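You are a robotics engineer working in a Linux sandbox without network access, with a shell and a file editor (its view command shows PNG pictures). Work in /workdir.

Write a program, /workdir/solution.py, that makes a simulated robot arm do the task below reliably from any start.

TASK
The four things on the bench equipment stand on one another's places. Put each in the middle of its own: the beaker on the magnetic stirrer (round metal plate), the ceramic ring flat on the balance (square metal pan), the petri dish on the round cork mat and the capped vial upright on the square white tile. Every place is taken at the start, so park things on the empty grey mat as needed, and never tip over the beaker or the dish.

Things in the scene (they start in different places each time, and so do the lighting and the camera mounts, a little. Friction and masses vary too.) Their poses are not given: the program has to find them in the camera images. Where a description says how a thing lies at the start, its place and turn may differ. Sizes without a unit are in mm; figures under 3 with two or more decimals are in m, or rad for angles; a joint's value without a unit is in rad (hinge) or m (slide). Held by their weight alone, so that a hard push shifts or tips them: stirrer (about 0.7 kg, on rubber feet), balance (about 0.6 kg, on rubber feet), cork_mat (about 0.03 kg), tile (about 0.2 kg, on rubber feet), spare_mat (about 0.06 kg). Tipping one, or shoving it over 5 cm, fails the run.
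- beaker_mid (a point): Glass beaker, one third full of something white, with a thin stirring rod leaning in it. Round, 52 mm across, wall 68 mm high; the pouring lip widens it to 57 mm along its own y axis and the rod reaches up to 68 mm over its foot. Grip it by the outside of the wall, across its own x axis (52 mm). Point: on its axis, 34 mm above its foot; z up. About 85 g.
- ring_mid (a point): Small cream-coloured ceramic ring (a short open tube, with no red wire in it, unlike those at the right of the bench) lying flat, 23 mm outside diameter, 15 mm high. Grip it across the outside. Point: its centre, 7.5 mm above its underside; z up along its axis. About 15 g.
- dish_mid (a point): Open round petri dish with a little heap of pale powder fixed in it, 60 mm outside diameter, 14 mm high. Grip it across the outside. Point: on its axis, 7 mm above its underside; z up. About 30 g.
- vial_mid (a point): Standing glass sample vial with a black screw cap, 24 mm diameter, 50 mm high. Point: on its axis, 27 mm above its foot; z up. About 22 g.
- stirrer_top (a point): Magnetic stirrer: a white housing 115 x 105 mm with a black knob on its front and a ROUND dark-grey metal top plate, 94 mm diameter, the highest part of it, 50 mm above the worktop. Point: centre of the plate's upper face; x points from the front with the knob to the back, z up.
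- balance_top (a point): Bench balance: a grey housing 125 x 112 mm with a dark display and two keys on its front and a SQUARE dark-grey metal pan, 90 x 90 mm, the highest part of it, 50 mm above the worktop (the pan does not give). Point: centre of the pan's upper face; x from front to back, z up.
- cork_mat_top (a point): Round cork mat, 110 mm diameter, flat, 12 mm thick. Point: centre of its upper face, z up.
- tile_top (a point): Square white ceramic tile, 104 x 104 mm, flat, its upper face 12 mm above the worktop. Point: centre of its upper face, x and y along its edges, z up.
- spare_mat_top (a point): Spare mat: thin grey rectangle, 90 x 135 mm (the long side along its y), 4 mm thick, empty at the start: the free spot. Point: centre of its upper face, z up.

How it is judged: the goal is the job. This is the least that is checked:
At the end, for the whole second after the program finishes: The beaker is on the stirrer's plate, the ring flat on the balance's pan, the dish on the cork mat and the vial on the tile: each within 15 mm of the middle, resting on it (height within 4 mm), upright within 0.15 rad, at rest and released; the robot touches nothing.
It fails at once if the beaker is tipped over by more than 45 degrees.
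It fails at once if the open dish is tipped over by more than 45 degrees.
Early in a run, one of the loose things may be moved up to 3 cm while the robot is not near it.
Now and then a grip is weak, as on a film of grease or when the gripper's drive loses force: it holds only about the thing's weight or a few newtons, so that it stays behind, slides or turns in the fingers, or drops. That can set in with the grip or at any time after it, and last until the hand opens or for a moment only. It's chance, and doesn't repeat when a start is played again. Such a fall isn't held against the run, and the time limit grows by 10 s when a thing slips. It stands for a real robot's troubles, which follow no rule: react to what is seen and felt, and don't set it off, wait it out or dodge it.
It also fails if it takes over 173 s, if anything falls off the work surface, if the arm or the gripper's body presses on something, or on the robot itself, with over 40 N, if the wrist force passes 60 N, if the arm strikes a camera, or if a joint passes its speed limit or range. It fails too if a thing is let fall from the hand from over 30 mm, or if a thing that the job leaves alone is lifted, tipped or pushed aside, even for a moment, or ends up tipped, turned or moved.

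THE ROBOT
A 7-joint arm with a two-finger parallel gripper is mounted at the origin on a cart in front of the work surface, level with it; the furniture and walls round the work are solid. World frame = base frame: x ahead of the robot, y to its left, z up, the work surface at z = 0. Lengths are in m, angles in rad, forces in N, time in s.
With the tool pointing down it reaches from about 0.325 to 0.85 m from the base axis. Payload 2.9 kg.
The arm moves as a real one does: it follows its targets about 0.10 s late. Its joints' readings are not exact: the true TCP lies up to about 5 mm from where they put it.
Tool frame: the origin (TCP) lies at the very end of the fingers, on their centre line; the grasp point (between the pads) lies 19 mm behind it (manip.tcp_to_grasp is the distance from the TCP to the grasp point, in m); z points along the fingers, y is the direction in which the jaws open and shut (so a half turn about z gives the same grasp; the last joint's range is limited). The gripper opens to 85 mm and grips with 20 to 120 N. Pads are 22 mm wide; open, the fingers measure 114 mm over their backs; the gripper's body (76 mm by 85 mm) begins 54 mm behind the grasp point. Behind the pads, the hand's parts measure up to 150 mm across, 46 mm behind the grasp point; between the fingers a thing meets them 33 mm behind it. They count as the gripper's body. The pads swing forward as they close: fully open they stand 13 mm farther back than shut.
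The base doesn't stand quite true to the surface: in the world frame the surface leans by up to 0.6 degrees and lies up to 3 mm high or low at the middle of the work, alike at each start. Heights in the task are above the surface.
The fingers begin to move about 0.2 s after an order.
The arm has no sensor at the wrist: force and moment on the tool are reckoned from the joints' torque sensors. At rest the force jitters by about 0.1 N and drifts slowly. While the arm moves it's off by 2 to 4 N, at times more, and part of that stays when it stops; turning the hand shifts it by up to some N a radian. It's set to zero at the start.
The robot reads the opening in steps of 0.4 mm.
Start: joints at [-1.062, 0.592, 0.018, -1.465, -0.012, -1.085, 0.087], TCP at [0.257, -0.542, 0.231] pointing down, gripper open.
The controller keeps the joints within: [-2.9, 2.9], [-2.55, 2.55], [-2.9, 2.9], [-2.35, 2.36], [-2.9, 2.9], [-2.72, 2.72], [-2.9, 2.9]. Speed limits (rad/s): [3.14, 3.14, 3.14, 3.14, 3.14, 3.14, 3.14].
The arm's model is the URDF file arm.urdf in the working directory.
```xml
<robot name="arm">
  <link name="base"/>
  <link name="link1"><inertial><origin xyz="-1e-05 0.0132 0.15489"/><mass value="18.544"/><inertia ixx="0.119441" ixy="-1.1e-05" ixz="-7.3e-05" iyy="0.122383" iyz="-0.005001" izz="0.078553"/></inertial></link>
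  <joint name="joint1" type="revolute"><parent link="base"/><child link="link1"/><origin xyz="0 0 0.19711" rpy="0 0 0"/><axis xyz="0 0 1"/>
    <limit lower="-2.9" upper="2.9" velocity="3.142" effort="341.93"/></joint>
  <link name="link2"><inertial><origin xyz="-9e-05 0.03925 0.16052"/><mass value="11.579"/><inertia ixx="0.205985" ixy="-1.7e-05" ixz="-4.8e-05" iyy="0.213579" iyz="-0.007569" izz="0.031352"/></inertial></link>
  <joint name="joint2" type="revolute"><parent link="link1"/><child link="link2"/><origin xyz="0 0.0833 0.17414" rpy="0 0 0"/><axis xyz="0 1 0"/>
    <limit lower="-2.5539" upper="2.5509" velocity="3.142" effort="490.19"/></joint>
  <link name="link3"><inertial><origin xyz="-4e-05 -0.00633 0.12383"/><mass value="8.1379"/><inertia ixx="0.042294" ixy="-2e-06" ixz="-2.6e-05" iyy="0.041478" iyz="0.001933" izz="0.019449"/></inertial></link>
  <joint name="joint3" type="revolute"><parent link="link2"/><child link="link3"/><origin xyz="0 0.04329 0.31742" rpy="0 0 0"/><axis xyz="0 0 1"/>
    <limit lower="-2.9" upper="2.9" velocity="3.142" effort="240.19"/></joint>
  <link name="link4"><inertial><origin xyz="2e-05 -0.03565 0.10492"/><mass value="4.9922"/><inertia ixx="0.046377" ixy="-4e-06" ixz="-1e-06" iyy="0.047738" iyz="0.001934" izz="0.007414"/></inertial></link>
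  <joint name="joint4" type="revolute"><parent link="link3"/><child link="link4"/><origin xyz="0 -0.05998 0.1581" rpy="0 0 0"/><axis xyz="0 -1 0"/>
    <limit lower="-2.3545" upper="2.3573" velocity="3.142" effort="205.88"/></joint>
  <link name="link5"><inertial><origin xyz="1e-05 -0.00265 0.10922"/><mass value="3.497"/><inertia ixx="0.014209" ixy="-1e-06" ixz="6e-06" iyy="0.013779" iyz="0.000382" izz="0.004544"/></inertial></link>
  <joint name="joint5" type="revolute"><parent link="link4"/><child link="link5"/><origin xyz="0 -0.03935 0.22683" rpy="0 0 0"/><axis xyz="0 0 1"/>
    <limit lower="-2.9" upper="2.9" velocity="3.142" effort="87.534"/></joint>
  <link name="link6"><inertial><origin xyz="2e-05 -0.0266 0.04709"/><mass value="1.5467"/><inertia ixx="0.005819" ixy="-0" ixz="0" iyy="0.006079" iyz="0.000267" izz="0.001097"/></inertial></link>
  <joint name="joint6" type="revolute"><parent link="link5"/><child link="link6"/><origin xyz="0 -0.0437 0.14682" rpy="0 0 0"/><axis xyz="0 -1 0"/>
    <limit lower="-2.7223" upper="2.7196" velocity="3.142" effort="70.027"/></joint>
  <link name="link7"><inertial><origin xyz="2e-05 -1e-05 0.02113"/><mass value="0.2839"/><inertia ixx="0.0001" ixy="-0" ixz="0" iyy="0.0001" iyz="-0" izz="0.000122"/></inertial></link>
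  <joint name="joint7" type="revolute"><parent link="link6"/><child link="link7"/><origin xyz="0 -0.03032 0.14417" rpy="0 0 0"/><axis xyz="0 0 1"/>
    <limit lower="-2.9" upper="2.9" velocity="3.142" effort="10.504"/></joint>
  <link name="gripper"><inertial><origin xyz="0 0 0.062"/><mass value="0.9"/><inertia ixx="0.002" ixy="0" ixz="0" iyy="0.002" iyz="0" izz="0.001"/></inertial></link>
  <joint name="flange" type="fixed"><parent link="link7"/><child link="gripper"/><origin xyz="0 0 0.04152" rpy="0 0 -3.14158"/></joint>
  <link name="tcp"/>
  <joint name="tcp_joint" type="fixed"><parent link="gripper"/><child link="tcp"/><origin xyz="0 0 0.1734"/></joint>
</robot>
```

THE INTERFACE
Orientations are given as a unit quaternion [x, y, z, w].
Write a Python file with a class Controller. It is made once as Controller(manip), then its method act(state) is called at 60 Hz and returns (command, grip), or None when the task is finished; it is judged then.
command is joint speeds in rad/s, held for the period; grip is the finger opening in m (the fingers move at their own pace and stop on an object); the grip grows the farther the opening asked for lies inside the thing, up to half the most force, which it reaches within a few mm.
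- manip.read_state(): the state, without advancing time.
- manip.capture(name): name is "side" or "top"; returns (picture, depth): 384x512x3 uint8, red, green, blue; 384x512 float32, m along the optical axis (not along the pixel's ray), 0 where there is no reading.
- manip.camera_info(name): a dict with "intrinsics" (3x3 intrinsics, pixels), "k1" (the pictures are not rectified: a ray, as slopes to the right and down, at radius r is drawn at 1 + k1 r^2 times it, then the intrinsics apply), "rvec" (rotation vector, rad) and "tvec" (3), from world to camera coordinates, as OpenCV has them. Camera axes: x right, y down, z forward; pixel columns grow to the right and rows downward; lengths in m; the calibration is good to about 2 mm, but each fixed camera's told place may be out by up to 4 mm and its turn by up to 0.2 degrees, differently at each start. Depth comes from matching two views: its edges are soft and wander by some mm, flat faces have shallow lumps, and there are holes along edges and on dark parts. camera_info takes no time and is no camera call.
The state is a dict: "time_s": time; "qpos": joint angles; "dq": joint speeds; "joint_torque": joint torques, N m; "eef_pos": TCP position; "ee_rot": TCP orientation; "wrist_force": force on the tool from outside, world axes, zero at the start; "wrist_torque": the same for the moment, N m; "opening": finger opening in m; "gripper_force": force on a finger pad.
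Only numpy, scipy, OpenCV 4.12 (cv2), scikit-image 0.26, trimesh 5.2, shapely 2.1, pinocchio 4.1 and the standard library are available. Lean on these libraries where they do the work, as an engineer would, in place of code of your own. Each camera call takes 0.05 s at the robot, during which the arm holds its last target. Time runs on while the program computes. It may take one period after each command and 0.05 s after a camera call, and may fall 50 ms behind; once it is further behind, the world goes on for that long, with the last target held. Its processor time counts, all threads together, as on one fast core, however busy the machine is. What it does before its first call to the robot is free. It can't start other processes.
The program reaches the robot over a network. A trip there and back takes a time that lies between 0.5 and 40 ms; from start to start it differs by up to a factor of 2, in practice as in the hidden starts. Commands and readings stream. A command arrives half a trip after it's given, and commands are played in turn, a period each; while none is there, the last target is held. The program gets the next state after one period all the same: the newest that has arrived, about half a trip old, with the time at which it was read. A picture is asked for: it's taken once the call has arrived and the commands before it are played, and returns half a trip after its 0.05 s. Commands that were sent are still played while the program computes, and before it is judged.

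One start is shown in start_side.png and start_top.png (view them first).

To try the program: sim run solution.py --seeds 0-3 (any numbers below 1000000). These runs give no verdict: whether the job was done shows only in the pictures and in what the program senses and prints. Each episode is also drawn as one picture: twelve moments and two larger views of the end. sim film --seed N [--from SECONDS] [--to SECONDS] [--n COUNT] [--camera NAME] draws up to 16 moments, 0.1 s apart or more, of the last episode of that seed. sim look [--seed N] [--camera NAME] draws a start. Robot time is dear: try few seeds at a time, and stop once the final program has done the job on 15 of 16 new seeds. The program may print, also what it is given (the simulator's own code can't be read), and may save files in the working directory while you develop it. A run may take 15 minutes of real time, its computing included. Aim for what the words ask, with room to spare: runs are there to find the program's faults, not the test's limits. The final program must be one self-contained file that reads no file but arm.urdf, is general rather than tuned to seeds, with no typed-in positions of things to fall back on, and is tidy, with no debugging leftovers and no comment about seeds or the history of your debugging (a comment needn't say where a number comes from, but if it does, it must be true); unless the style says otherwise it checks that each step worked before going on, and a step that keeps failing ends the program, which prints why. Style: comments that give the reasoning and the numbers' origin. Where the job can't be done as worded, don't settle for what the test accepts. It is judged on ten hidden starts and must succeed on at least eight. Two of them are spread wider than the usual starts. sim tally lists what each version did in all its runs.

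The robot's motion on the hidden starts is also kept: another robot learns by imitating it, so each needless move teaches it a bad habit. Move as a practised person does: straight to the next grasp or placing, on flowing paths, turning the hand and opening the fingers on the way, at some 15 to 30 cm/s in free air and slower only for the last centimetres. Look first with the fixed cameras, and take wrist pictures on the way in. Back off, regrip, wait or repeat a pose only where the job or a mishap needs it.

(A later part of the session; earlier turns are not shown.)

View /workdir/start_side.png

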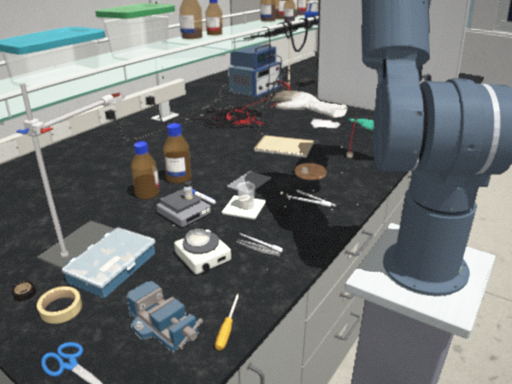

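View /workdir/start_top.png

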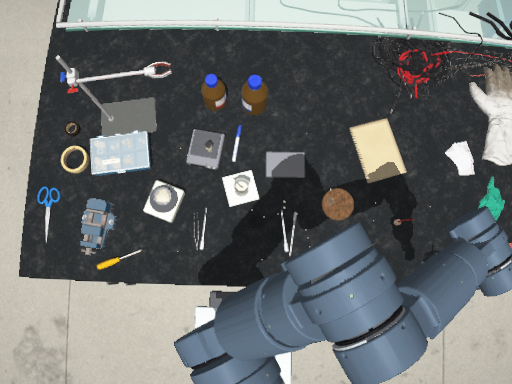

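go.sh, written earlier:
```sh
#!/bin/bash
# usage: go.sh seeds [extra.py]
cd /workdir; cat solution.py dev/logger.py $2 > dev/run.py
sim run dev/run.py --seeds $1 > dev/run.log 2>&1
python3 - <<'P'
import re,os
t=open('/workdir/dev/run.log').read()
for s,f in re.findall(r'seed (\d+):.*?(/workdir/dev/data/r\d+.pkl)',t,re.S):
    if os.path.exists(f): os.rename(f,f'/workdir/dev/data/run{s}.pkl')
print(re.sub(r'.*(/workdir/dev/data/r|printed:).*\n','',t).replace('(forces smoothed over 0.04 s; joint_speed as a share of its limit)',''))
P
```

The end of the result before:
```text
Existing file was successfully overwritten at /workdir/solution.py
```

```bash
cd /workdir && wc solution.py && sed -n 1,420p solution.py
```

```bash
cd /workdir && sed -n 421,1100p solution.py
```

```bash
cd /workdir && ls . dev dev/keep dev/data; for f in dev/h.py dev/fake.py dev/logger.py dev/ana.py dev/pl.py dev/go.sh dev/x_drop.py dev/looks.py; do echo "=== $f"; cat $f; done; sim tally
```

```text
 1132  7257 59324 solution.py
"""Put the beaker, the ring, the dish and the vial each in the middle of its own place.

Seeing: depth is too lumpy for millimetres, so it only tells what is tall. Positions come from fitting
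3-D outlines to the edges in the two colour pictures.
Planning: the shortest order of moves is worked out afresh from what is seen before every move.
Moving: each move is one smooth arch. Pictures are taken while the fingers close or open, when the arm
stands anyway, and once on the way in to each grasp. Things are set down by touch.
Mishaps: a thing that slips out is looked for, picked up where it fell, and stood up if it lies.

Units are m, rad, N and s. Heights of things are counted from the bench; points of the hand are in the world.
"""
from dataclasses import dataclass, replace

import cv2
import numpy as np
import pinocchio as pin
import shapely
from scipy.optimize import linear_sum_assignment

cv2.setNumThreads(1)  # The time of all threads counts, so more of them gain nothing.

DT = 1 / 60


class Failure(Exception):
    """The job can't be carried on; the message says why."""


class Mishap(Exception):
    """A step went wrong in a way that a fresh look and another try can mend."""


def bench_z(xy):
    """World height of the bench, whose lean is the same at every start.

    The slopes are means of planes fitted to depth pictures. Touching down with the fingertips across
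    the work area gave this plane to within 0.5 mm.
    """
    return -0.0036 + 0.0033 * (xy[0] - 0.55) + 0.003 * xy[1]


def distance(a, b):
    return float(np.hypot(a[0] - b[0], a[1] - b[1]))


def bearing(xy):
    return float(np.arctan2(xy[1], xy[0]))


def heading(angle):
    return np.stack([np.cos(angle), np.sin(angle)], axis=-1)


def turn(yaw):
    return pin.rpy.rpyToMatrix(0.0, 0.0, float(yaw))


def at_height(xy, z):
    return np.concatenate([xy, np.broadcast_to(z, xy.shape[:-1])[..., None]], axis=-1)


def disc_grid(radius, step):
    ticks = np.arange(-round(radius / step), round(radius / step) + 1) * step
    offsets = np.dstack(np.meshgrid(ticks, ticks)).reshape(-1, 2)
    return offsets[np.hypot(*offsets.T) <= radius + step / 2]


# ------------------------------------------------------------------------------------------------ outlines
# An outline is an array with a row for each short piece of edge:
#   0:3 its middle    3:6 its direction and length    6:8 it shows only if this vector points at the camera
#   8   whether the inside is brighter or darker      9   radius of the cylinder whose silhouette it is
ALL, NEAR, FAR = 0, 1, -1
BRIGHT, EITHER, DARK = 1, 0, -1


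def level_edge(points, normals, step, z, contrast, side):
    one = np.ones(len(points))
    return np.c_[points, z * one, normals[:, ::-1] * (-step, step), 0 * one,
                 side * normals, contrast * one, 0 * one]


def circle(radius, z, contrast, side=ALL):
    count = int(np.clip(2 * np.pi * radius / 0.007, 16, 36))
    normals = heading((np.arange(count) + 0.5) * 2 * np.pi / count)
    return level_edge(radius * normals, normals, 2 * np.pi * radius / count, z, contrast, side)


def rectangle(length, width, z, contrast, side=ALL, shift=0.0):
    along = np.linspace(-0.85, 0.85, 8)
    return np.vstack([
        level_edge(np.c_[(nx - ny * along) * length / 2 + shift, (ny + nx * along) * width / 2],
                   np.tile((nx, ny), (8, 1)), (width if nx else length) / 8, z, contrast, side)
        for nx, ny in ((1, 0), (0, 1), (-1, 0), (0, -1))])


def flanks(radius, low, high):
    """The two sides of an upright cylinder."""
    count = max(4, int((high - low) / 0.005))
    step = (high - low) / count
    return np.array([[0, 0, low + (i + 0.5) * step, 0, 0, way * step, 0, 0, EITHER, radius]
                     for way in (1, -1) for i in range(count)])


def lying_cylinder(radius, length):
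    """A cylinder on its side, its axis along x; of its ends only the upper halves can be counted on."""
    outline = np.vstack([flanks(radius, -length / 2, length / 2),
                         circle(radius, -length / 2, EITHER), circle(radius, length / 2, EITHER)])
    outline[:, :6] = outline[:, [2, 0, 1, 5, 3, 4]]
    outline[:, 2] += radius
    return outline[outline[:, 2] >= radius]


@dataclass(eq=False)
class Station:
    """A place to put things on. xy is the middle of its upper face."""
    name: str
    top: float
    symmetry: float  # the turn after which it looks the same; 0 if round
    outline: np.ndarray
    xy: np.ndarray = None
    yaw: float = 0.0
    foot: float = 0.0
    seen_from_above: bool = False

    def region(self, lowest):
        """The area covered by its parts from a height upwards."""
        points = self.outline[self.outline[:, 2] >= lowest, :3] @ turn(self.yaw).T
        return shapely.multipoints(points[:, :2] + self.xy).convex_hull


@dataclass(eq=False)
class Thing:
    name: str
    goal: str
    width: float
    height: float
    tips: float  # height of the fingertips over its foot when gripped
    risk: float  # the detour worth making to spare it a carry, since any carry may end in a fall
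    upright_outline: np.ndarray
    lying_length: float = 0.0  # how much of it shows when it lies; 0 if it must never lie
    xy: np.ndarray = None
    yaw: float = 0.0  # where the beaker's rod leans, or where the top of a lying thing points
    foot: float = 0.0
    place: str = None
    lying: bool = False
    seen_from_above: bool = False
    checked: bool = True  # seen since it was last set down
    missing: bool = False

    @property
    def outline(self):
        return lying_cylinder(self.width / 2, self.lying_length) if self.lying else self.upright_outline

    @property
    def symmetry(self):
        return np.pi if self.lying else 0.0


def make_stations():
    """Sizes are the task's; the heights of the edges and the housings' offsets were fitted to pictures."""
    return {station.name: station for station in (
        Station("stirrer", 0.050, 2 * np.pi, np.vstack([
            rectangle(0.115, 0.105, 0.037, BRIGHT, ALL, -0.004),
            rectangle(0.115, 0.105, 0.007, BRIGHT, NEAR, -0.004),
            circle(0.047, 0.045, DARK, NEAR), circle(0.047, 0.050, EITHER, FAR)])),
        Station("balance", 0.050, 2 * np.pi, np.vstack([
            rectangle(0.125, 0.112, 0.033, BRIGHT, ALL, -0.010),
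            rectangle(0.125, 0.112, 0.009, BRIGHT, NEAR, -0.010),
            rectangle(0.090, 0.090, 0.037, DARK, NEAR), rectangle(0.090, 0.090, 0.050, EITHER, FAR)])),
        Station("cork mat", 0.012, 0.0, np.vstack([
            circle(0.055, 0.012, BRIGHT), circle(0.055, 0.004, BRIGHT, NEAR)])),
        Station("tile", 0.012, np.pi / 2, np.vstack([
            rectangle(0.104, 0.104, 0.012, BRIGHT), rectangle(0.104, 0.104, 0.006, BRIGHT, NEAR)])),
        Station("spare mat", 0.004, np.pi, rectangle(0.090, 0.135, 0.004, BRIGHT)))}


def make_things():
    """Sizes are the task's; the outlines are the edges that show through the glass, fitted to pictures.

    The flat things are gripped as low as is safe, the vial round its centre of mass, and the beaker
    high, to keep the gripper's body off the rod.
    """
    return {thing.name: thing for thing in (
        Thing("beaker", "stirrer", 0.052, 0.068, tips=0.038, risk=0.4, upright_outline=np.vstack([
            circle(0.023, 0.0015, EITHER, NEAR), flanks(0.023, 0.0015, 0.0275), circle(0.0215, 0.0275, BRIGHT),
            flanks(0.0245, 0.030, 0.064), circle(0.0275, 0.0695, BRIGHT, FAR)])),
        Thing("ring", "balance", 0.023, 0.015, tips=0.003, risk=0.15, upright_outline=np.vstack([
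            circle(0.0115, 0.002, EITHER, NEAR), flanks(0.0115, 0.002, 0.014),
            circle(0.011, 0.0155, EITHER, FAR)]), lying_length=0.015),
        Thing("dish", "cork mat", 0.060, 0.014, tips=0.003, risk=0.0, upright_outline=np.vstack([
            circle(0.0285, 0.004, EITHER, NEAR), flanks(0.0285, 0.0, 0.014),
            circle(0.0305, 0.016, EITHER, FAR), circle(0.0265, 0.0045, BRIGHT, FAR)])),
        Thing("vial", "tile", 0.024, 0.050, tips=0.014, risk=0.3, upright_outline=np.vstack([
            circle(0.011, 0.003, EITHER, NEAR), flanks(0.011, 0.003, 0.038),
            circle(0.0085, 0.0445, DARK, NEAR), circle(0.0085, 0.052, DARK, FAR)]), lying_length=0.040))}


def rod_offset(z):
    """How far the beaker's rod is from its axis at a height, as fitted to pictures."""
    return 0.013 + 0.49 * (z - 0.068)


ROD_TOP = 0.110  # The task says 0.068, but this is what the pictures show, so the hand keeps clear of it.
ROD_ANGLES = np.radians(np.arange(0, 360, 4))
TALL = 0.036  # between the heights of the flat things and of the vial and the beaker


# ------------------------------------------------------------------------------------------------ pictures
def sample(image, pixels):
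    """Bilinear look-up at an array of pixel positions, which needs at least two leading axes."""
    shape = pixels.shape[:-1]
    flat = pixels.reshape(-1, shape[-1], 2).astype(np.float32, copy=False)
    values = cv2.remap(image, flat, None, cv2.INTER_LINEAR, borderMode=cv2.BORDER_REPLICATE)
    return values.reshape(shape + image.shape[2:])


def grown(mask, pixels):
    return cv2.dilate(mask.astype(np.uint8), np.ones((2 * pixels + 1,) * 2, np.uint8)) > 0


class Camera:
    def __init__(self, name, info):
        self.name = name
        matrix = np.array(info["intrinsics"], float)
        self.focal, self.middle, self.k1 = np.diag(matrix)[:2], matrix[:2, 2], float(info["k1"])
        self.rotation = cv2.Rodrigues(np.array(info["rvec"], float))[0]
        self.centre = -self.rotation.T @ np.array(info["tvec"], float)
        pixels = np.dstack(np.meshgrid(np.arange(512.0), np.arange(384.0))).reshape(-1, 1, 2)
        slopes = cv2.undistortPoints(pixels, matrix, np.array([self.k1, 0, 0, 0])).reshape(384, 512, 2)
        self.rays = (at_height(slopes, 1.0) @ self.rotation).astype(np.float32)
        self.depth_scale = None

    def project(self, points):
        local = (points - self.centre) @ self.rotation.T
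        slopes = local[..., :2] / local[..., 2:]
        return slopes * (1 + self.k1 * (slopes ** 2).sum(-1, keepdims=True)) * self.focal + self.middle

    def cover(self, points):
        """Mask of the pixels within the convex hull of some points."""
        hull = cv2.convexHull(self.project(points).round().astype(np.int32))
        return cv2.fillConvexPoly(np.zeros(self.rays.shape[:2], np.uint8), hull, 1) > 0

    def level(self, depth):
        """Depth is off by up to about 1 % at a start. Find the scale that puts the bench at height 0."""
        rays, depth = self.rays[::4, ::4], depth[::4, ::4]
        x, y, z = np.moveaxis(self.centre + rays * depth[..., None], -1, 0)
        bench = (depth > 0) & (x > 0.3) & (x < 0.9) & (abs(y) < 0.5) & (abs(z) < 0.04)
        rays, z = rays[bench], z[bench]
        scale = self.centre[2] / (self.centre[2] - z)
        inliers = abs(z - np.median(z)) < 0.008
        for _ in range(2):
            plane = np.linalg.lstsq(rays[inliers], scale[inliers], rcond=None)[0]
            inliers = abs(rays @ plane - scale) < 0.005
        self.depth_scale = self.rays @ plane.astype(np.float32)

    def sensitivity(self, point):
        """How a point measured at a known height moves in x and y with a shift and a turn of the camera."""
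        ray = point - self.centre
        return np.c_[np.eye(2), -ray[:2] / ray[2]] @ np.c_[np.eye(3), -pin.skew(ray)]

    def correct(self, shift_and_turn):
        rotation = pin.exp3(shift_and_turn[3:])
        self.centre = self.centre + shift_and_turn[:3]
        self.rotation = self.rotation @ rotation.T
        self.rays = self.rays @ rotation.T.astype(np.float32)


class View:
    """One picture, prepared for matching outlines."""

    def __init__(self, camera, picture, depth, hand_parts):
        self.camera = camera
        self.from_above = camera.name == "top"
        if camera.depth_scale is None:
            camera.level(depth)
        self.colour = picture.astype(np.float32)
        self.depth = depth * camera.depth_scale
        self.height = np.float32(camera.centre[2]) + camera.rays[..., 2] * self.depth
        self.height[depth == 0] = np.nan
        # Holes gather round tall, thin things, so they count as high.
        self.relief = cv2.GaussianBlur(np.nan_to_num(self.height, nan=0.09), (0, 0), 1.0)
        # The arm is whatever is higher than the bottles. The hand can be low, so its place is computed.
        robot = self.height > 0.22
        for corners in hand_parts:
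            robot |= camera.cover(corners)
        self.robot = grown(robot, 3 if self.from_above else 1)
        # The square root evens out the contrast of edges between light and shadow. Red less blue shows
        # the cream ring on the orange cork, where brightness doesn't.
        red, green, blue = cv2.split(cv2.GaussianBlur(np.sqrt(self.colour), (0, 0), 0.6))
        self.tone, self.warmth = (red + green + blue) / 3, red - blue
        self.slopes = cv2.merge([cv2.Sobel(channel, -1, dx, 1 - dx, ksize=1, scale=0.5)
                                 for channel in (self.tone, self.warmth) for dx in (1, 0)])
        self.slopes[self.robot] = 0

    def lightness(self):
        """Brightness as a multiple of that of the dark bench round about."""
        green = self.colour[..., 1]
        return green / (cv2.resize(cv2.medianBlur(green[::4, ::4].astype(np.uint8), 31), green.shape[::-1]) + 1.0)

    def edge_strength(self):
        return np.linalg.norm(self.slopes, axis=-1)

    def points(self, mask):
        """x, y and height of some pixels."""
        xy = self.camera.centre[:2] + self.camera.rays[mask][:, :2] * self.depth[mask][:, None]
        return np.c_[xy, self.height[mask]]

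    def trace(self, item, xy, yaws):
        """For each yaw: the pixels of an item's outline, their inward normals, and their share of its length."""
        outline = item.outline
        turns = np.array([turn(yaw).T for yaw in yaws])
        points = outline[:, :3] @ turns + np.r_[xy, bench_z(xy) + item.foot]
        tangents, sight = outline[:, 3:6] @ turns, self.camera.centre - points
        outward = np.cross(tangents, sight)
        points = points + outline[:, 9:] * outward / np.linalg.norm(outward, axis=-1, keepdims=True)
        pixels = self.camera.project(points)
        along = self.camera.project(points + tangents) - pixels
        length = np.linalg.norm(along, axis=-1) + 1e-9
        weights = length * (((outline[:, 6:8] @ turns[:, :2, :2]) * sight[..., :2]).sum(-1) >= 0)
        return pixels, along[..., ::-1] * (1, -1) / length[..., None], weights / weights.sum(-1, keepdims=True)

    def shows(self, item):
        """Whether most of an item is hidden neither by the robot nor by anything higher than itself."""
        pixels, _, weights = self.trace(item, item.xy, [item.yaw])
        u, v = np.clip(pixels[0].round().astype(int), 0, (511, 383)).T
        hidden = self.robot[v, u] | (self.height[v, u] > item.foot + item.outline[:, 2].max() + 0.025)
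        return weights[0] @ hidden < 0.3

    def rise(self, places, foot):
        """How far above foot the depth picture stands where a tall thing at each of the places would show."""
        return sample(self.relief, self.camera.project(at_height(places, foot + TALL))[None])[0] - foot

    def match(self, item, xy, yaws, offsets):
        """How well the picture's edges bear out an item, for each yaw and each offset from xy.

        The constants were chosen on recorded pictures. A thing in plain view scores 1 to 2.
        """
        pixels, normals, weights = (part.astype(np.float32) for part in self.trace(item, xy, yaws))
        outline = item.outline
        z = item.foot + outline[:, 2].mean()
        shifts = self.camera.project(at_height(xy + offsets, z)) - self.camera.project(np.r_[xy, z])
        slopes = sample(self.slopes, pixels[:, None] + shifts.astype(np.float32)[None, :, None])
        nx, ny = normals[:, None, :, 0], normals[:, None, :, 1]
        strength = 0
        for k, sign in ((0, outline[:, 8].astype(np.float32)), (2, np.float32(EITHER))):
            across = slopes[..., k] * nx + slopes[..., k + 1] * ny
            askew = abs(slopes[..., k] * ny - slopes[..., k + 1] * nx)
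            strength = strength + np.maximum(np.where(sign == EITHER, abs(across), sign * across) - 0.8 * askew, 0)
        support = np.arcsinh(strength / 0.25)
        score = (support * weights[:, None]).sum(-1)
        if isinstance(item, Thing):
            # A small outline needs support all round, or a corner of its station would outscore it.
            score -= 0.5 * np.sqrt(((support - score[..., None]) ** 2 * weights[:, None]).sum(-1))
            if item.height > TALL and not item.lying:
                score *= np.clip((self.rise(xy + offsets, item.foot) - 0.01) / 0.02, 0.05, 1)
        return score


@dataclass
class Fit:
    xy: np.ndarray
    yaw: float
    score: float


def fit(views, item, radius, any_yaw=False):
    """Coarse-to-fine search for an item within about radius + 5 mm of where it is believed to be."""
    step = 0.004 if isinstance(item, Station) else 0.002
    if not any_yaw:
        passes = [(radius, step, [0.0])]
    elif item.symmetry > np.pi:  # The housings are nearly square: find their edges first, then their front.
        passes = [(radius, step, np.arange(0, np.pi / 2, 0.1)),
                  (0.020, step, np.add.outer(np.arange(4) * np.pi / 2, (-0.08, 0, 0.08)).ravel())]
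    else:
        passes = [(radius, step, np.arange(0, item.symmetry, 0.1))]
    passes += [(0.004, 0.0015, np.linspace(-0.07, 0.07, 5)), (0.0012, 0.0004, np.linspace(-0.02, 0.02, 5))]
    xy, yaw = item.xy, item.yaw
    for radius, step, turns in passes:
        offsets, yaws = disc_grid(radius, step), yaw + np.asarray(turns if item.symmetry else [0.0])
        scores = np.mean([view.match(item, xy, yaws, offsets) for view in views], axis=0)
        i, j = np.unravel_index(scores.argmax(), scores.shape)
        xy, yaw = xy + offsets[j], float(yaws[i])
    return Fit(xy, yaw, float(scores[i, j]))


def rod_evidence(view, beaker):
    """For each of ROD_ANGLES, how much a picture suggests that the rod leans that way.

    The lip is too small to see, but lies opposite the rod's lean. From the side the rod is a sharp bright
    line, though a lean towards the camera looks much like one away; the depth from above settles that.
    """
    def rod(low, high, shift):
        z = np.linspace(low, high, 12)
        plan = beaker.xy + shift + heading(ROD_ANGLES)[:, None] * rod_offset(z)[:, None]
        return view.camera.project(at_height(plan, bench_z(beaker.xy) + beaker.foot + z))

    def line(pixels):
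        along = pixels[:, -1:] - pixels[:, :1]
        aside = 1.8 * along[..., ::-1] * (1, -1) / np.linalg.norm(along, axis=-1, keepdims=True)
        on, left, right = (sample(view.tone, pixels + k * aside) for k in (0, 1, -1))
        return np.arcsinh(np.maximum(on - np.maximum(left, right), 0) / 0.2).mean(-1)

    if view.from_above:
        height = np.clip(np.nan_to_num(view.height - beaker.foot, nan=0.06), 0, 0.08).astype(np.float32)
        height[view.robot] = 0.03
        return 70 * np.mean([sample(height, rod(0.07, ROD_TOP, shift)).mean(-1)
                             for shift in disc_grid(0.003, 0.003)], axis=0)
    return np.max([0.5 * line(rod(0.03, 0.07, shift)) + line(rod(0.075, ROD_TOP, shift))
                   - line(rod(ROD_TOP + 0.005, ROD_TOP + 0.02, shift))
                   for shift in disc_grid(0.0015, 0.0015)], axis=0)


def cap_evidence(view, vial):
    """Positive if a lying vial's cap is at the end that its yaw points to.

    The black cap shows on a pale ground only, but the tan filling always marks the other end.
    """
    def difference(image, low, high):
        along = np.outer((1, -1), np.linspace(low, high, 4))[..., None] * heading(vial.yaw)
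        points = at_height(vial.xy + along, bench_z(vial.xy) + vial.foot + vial.width / 2)
```

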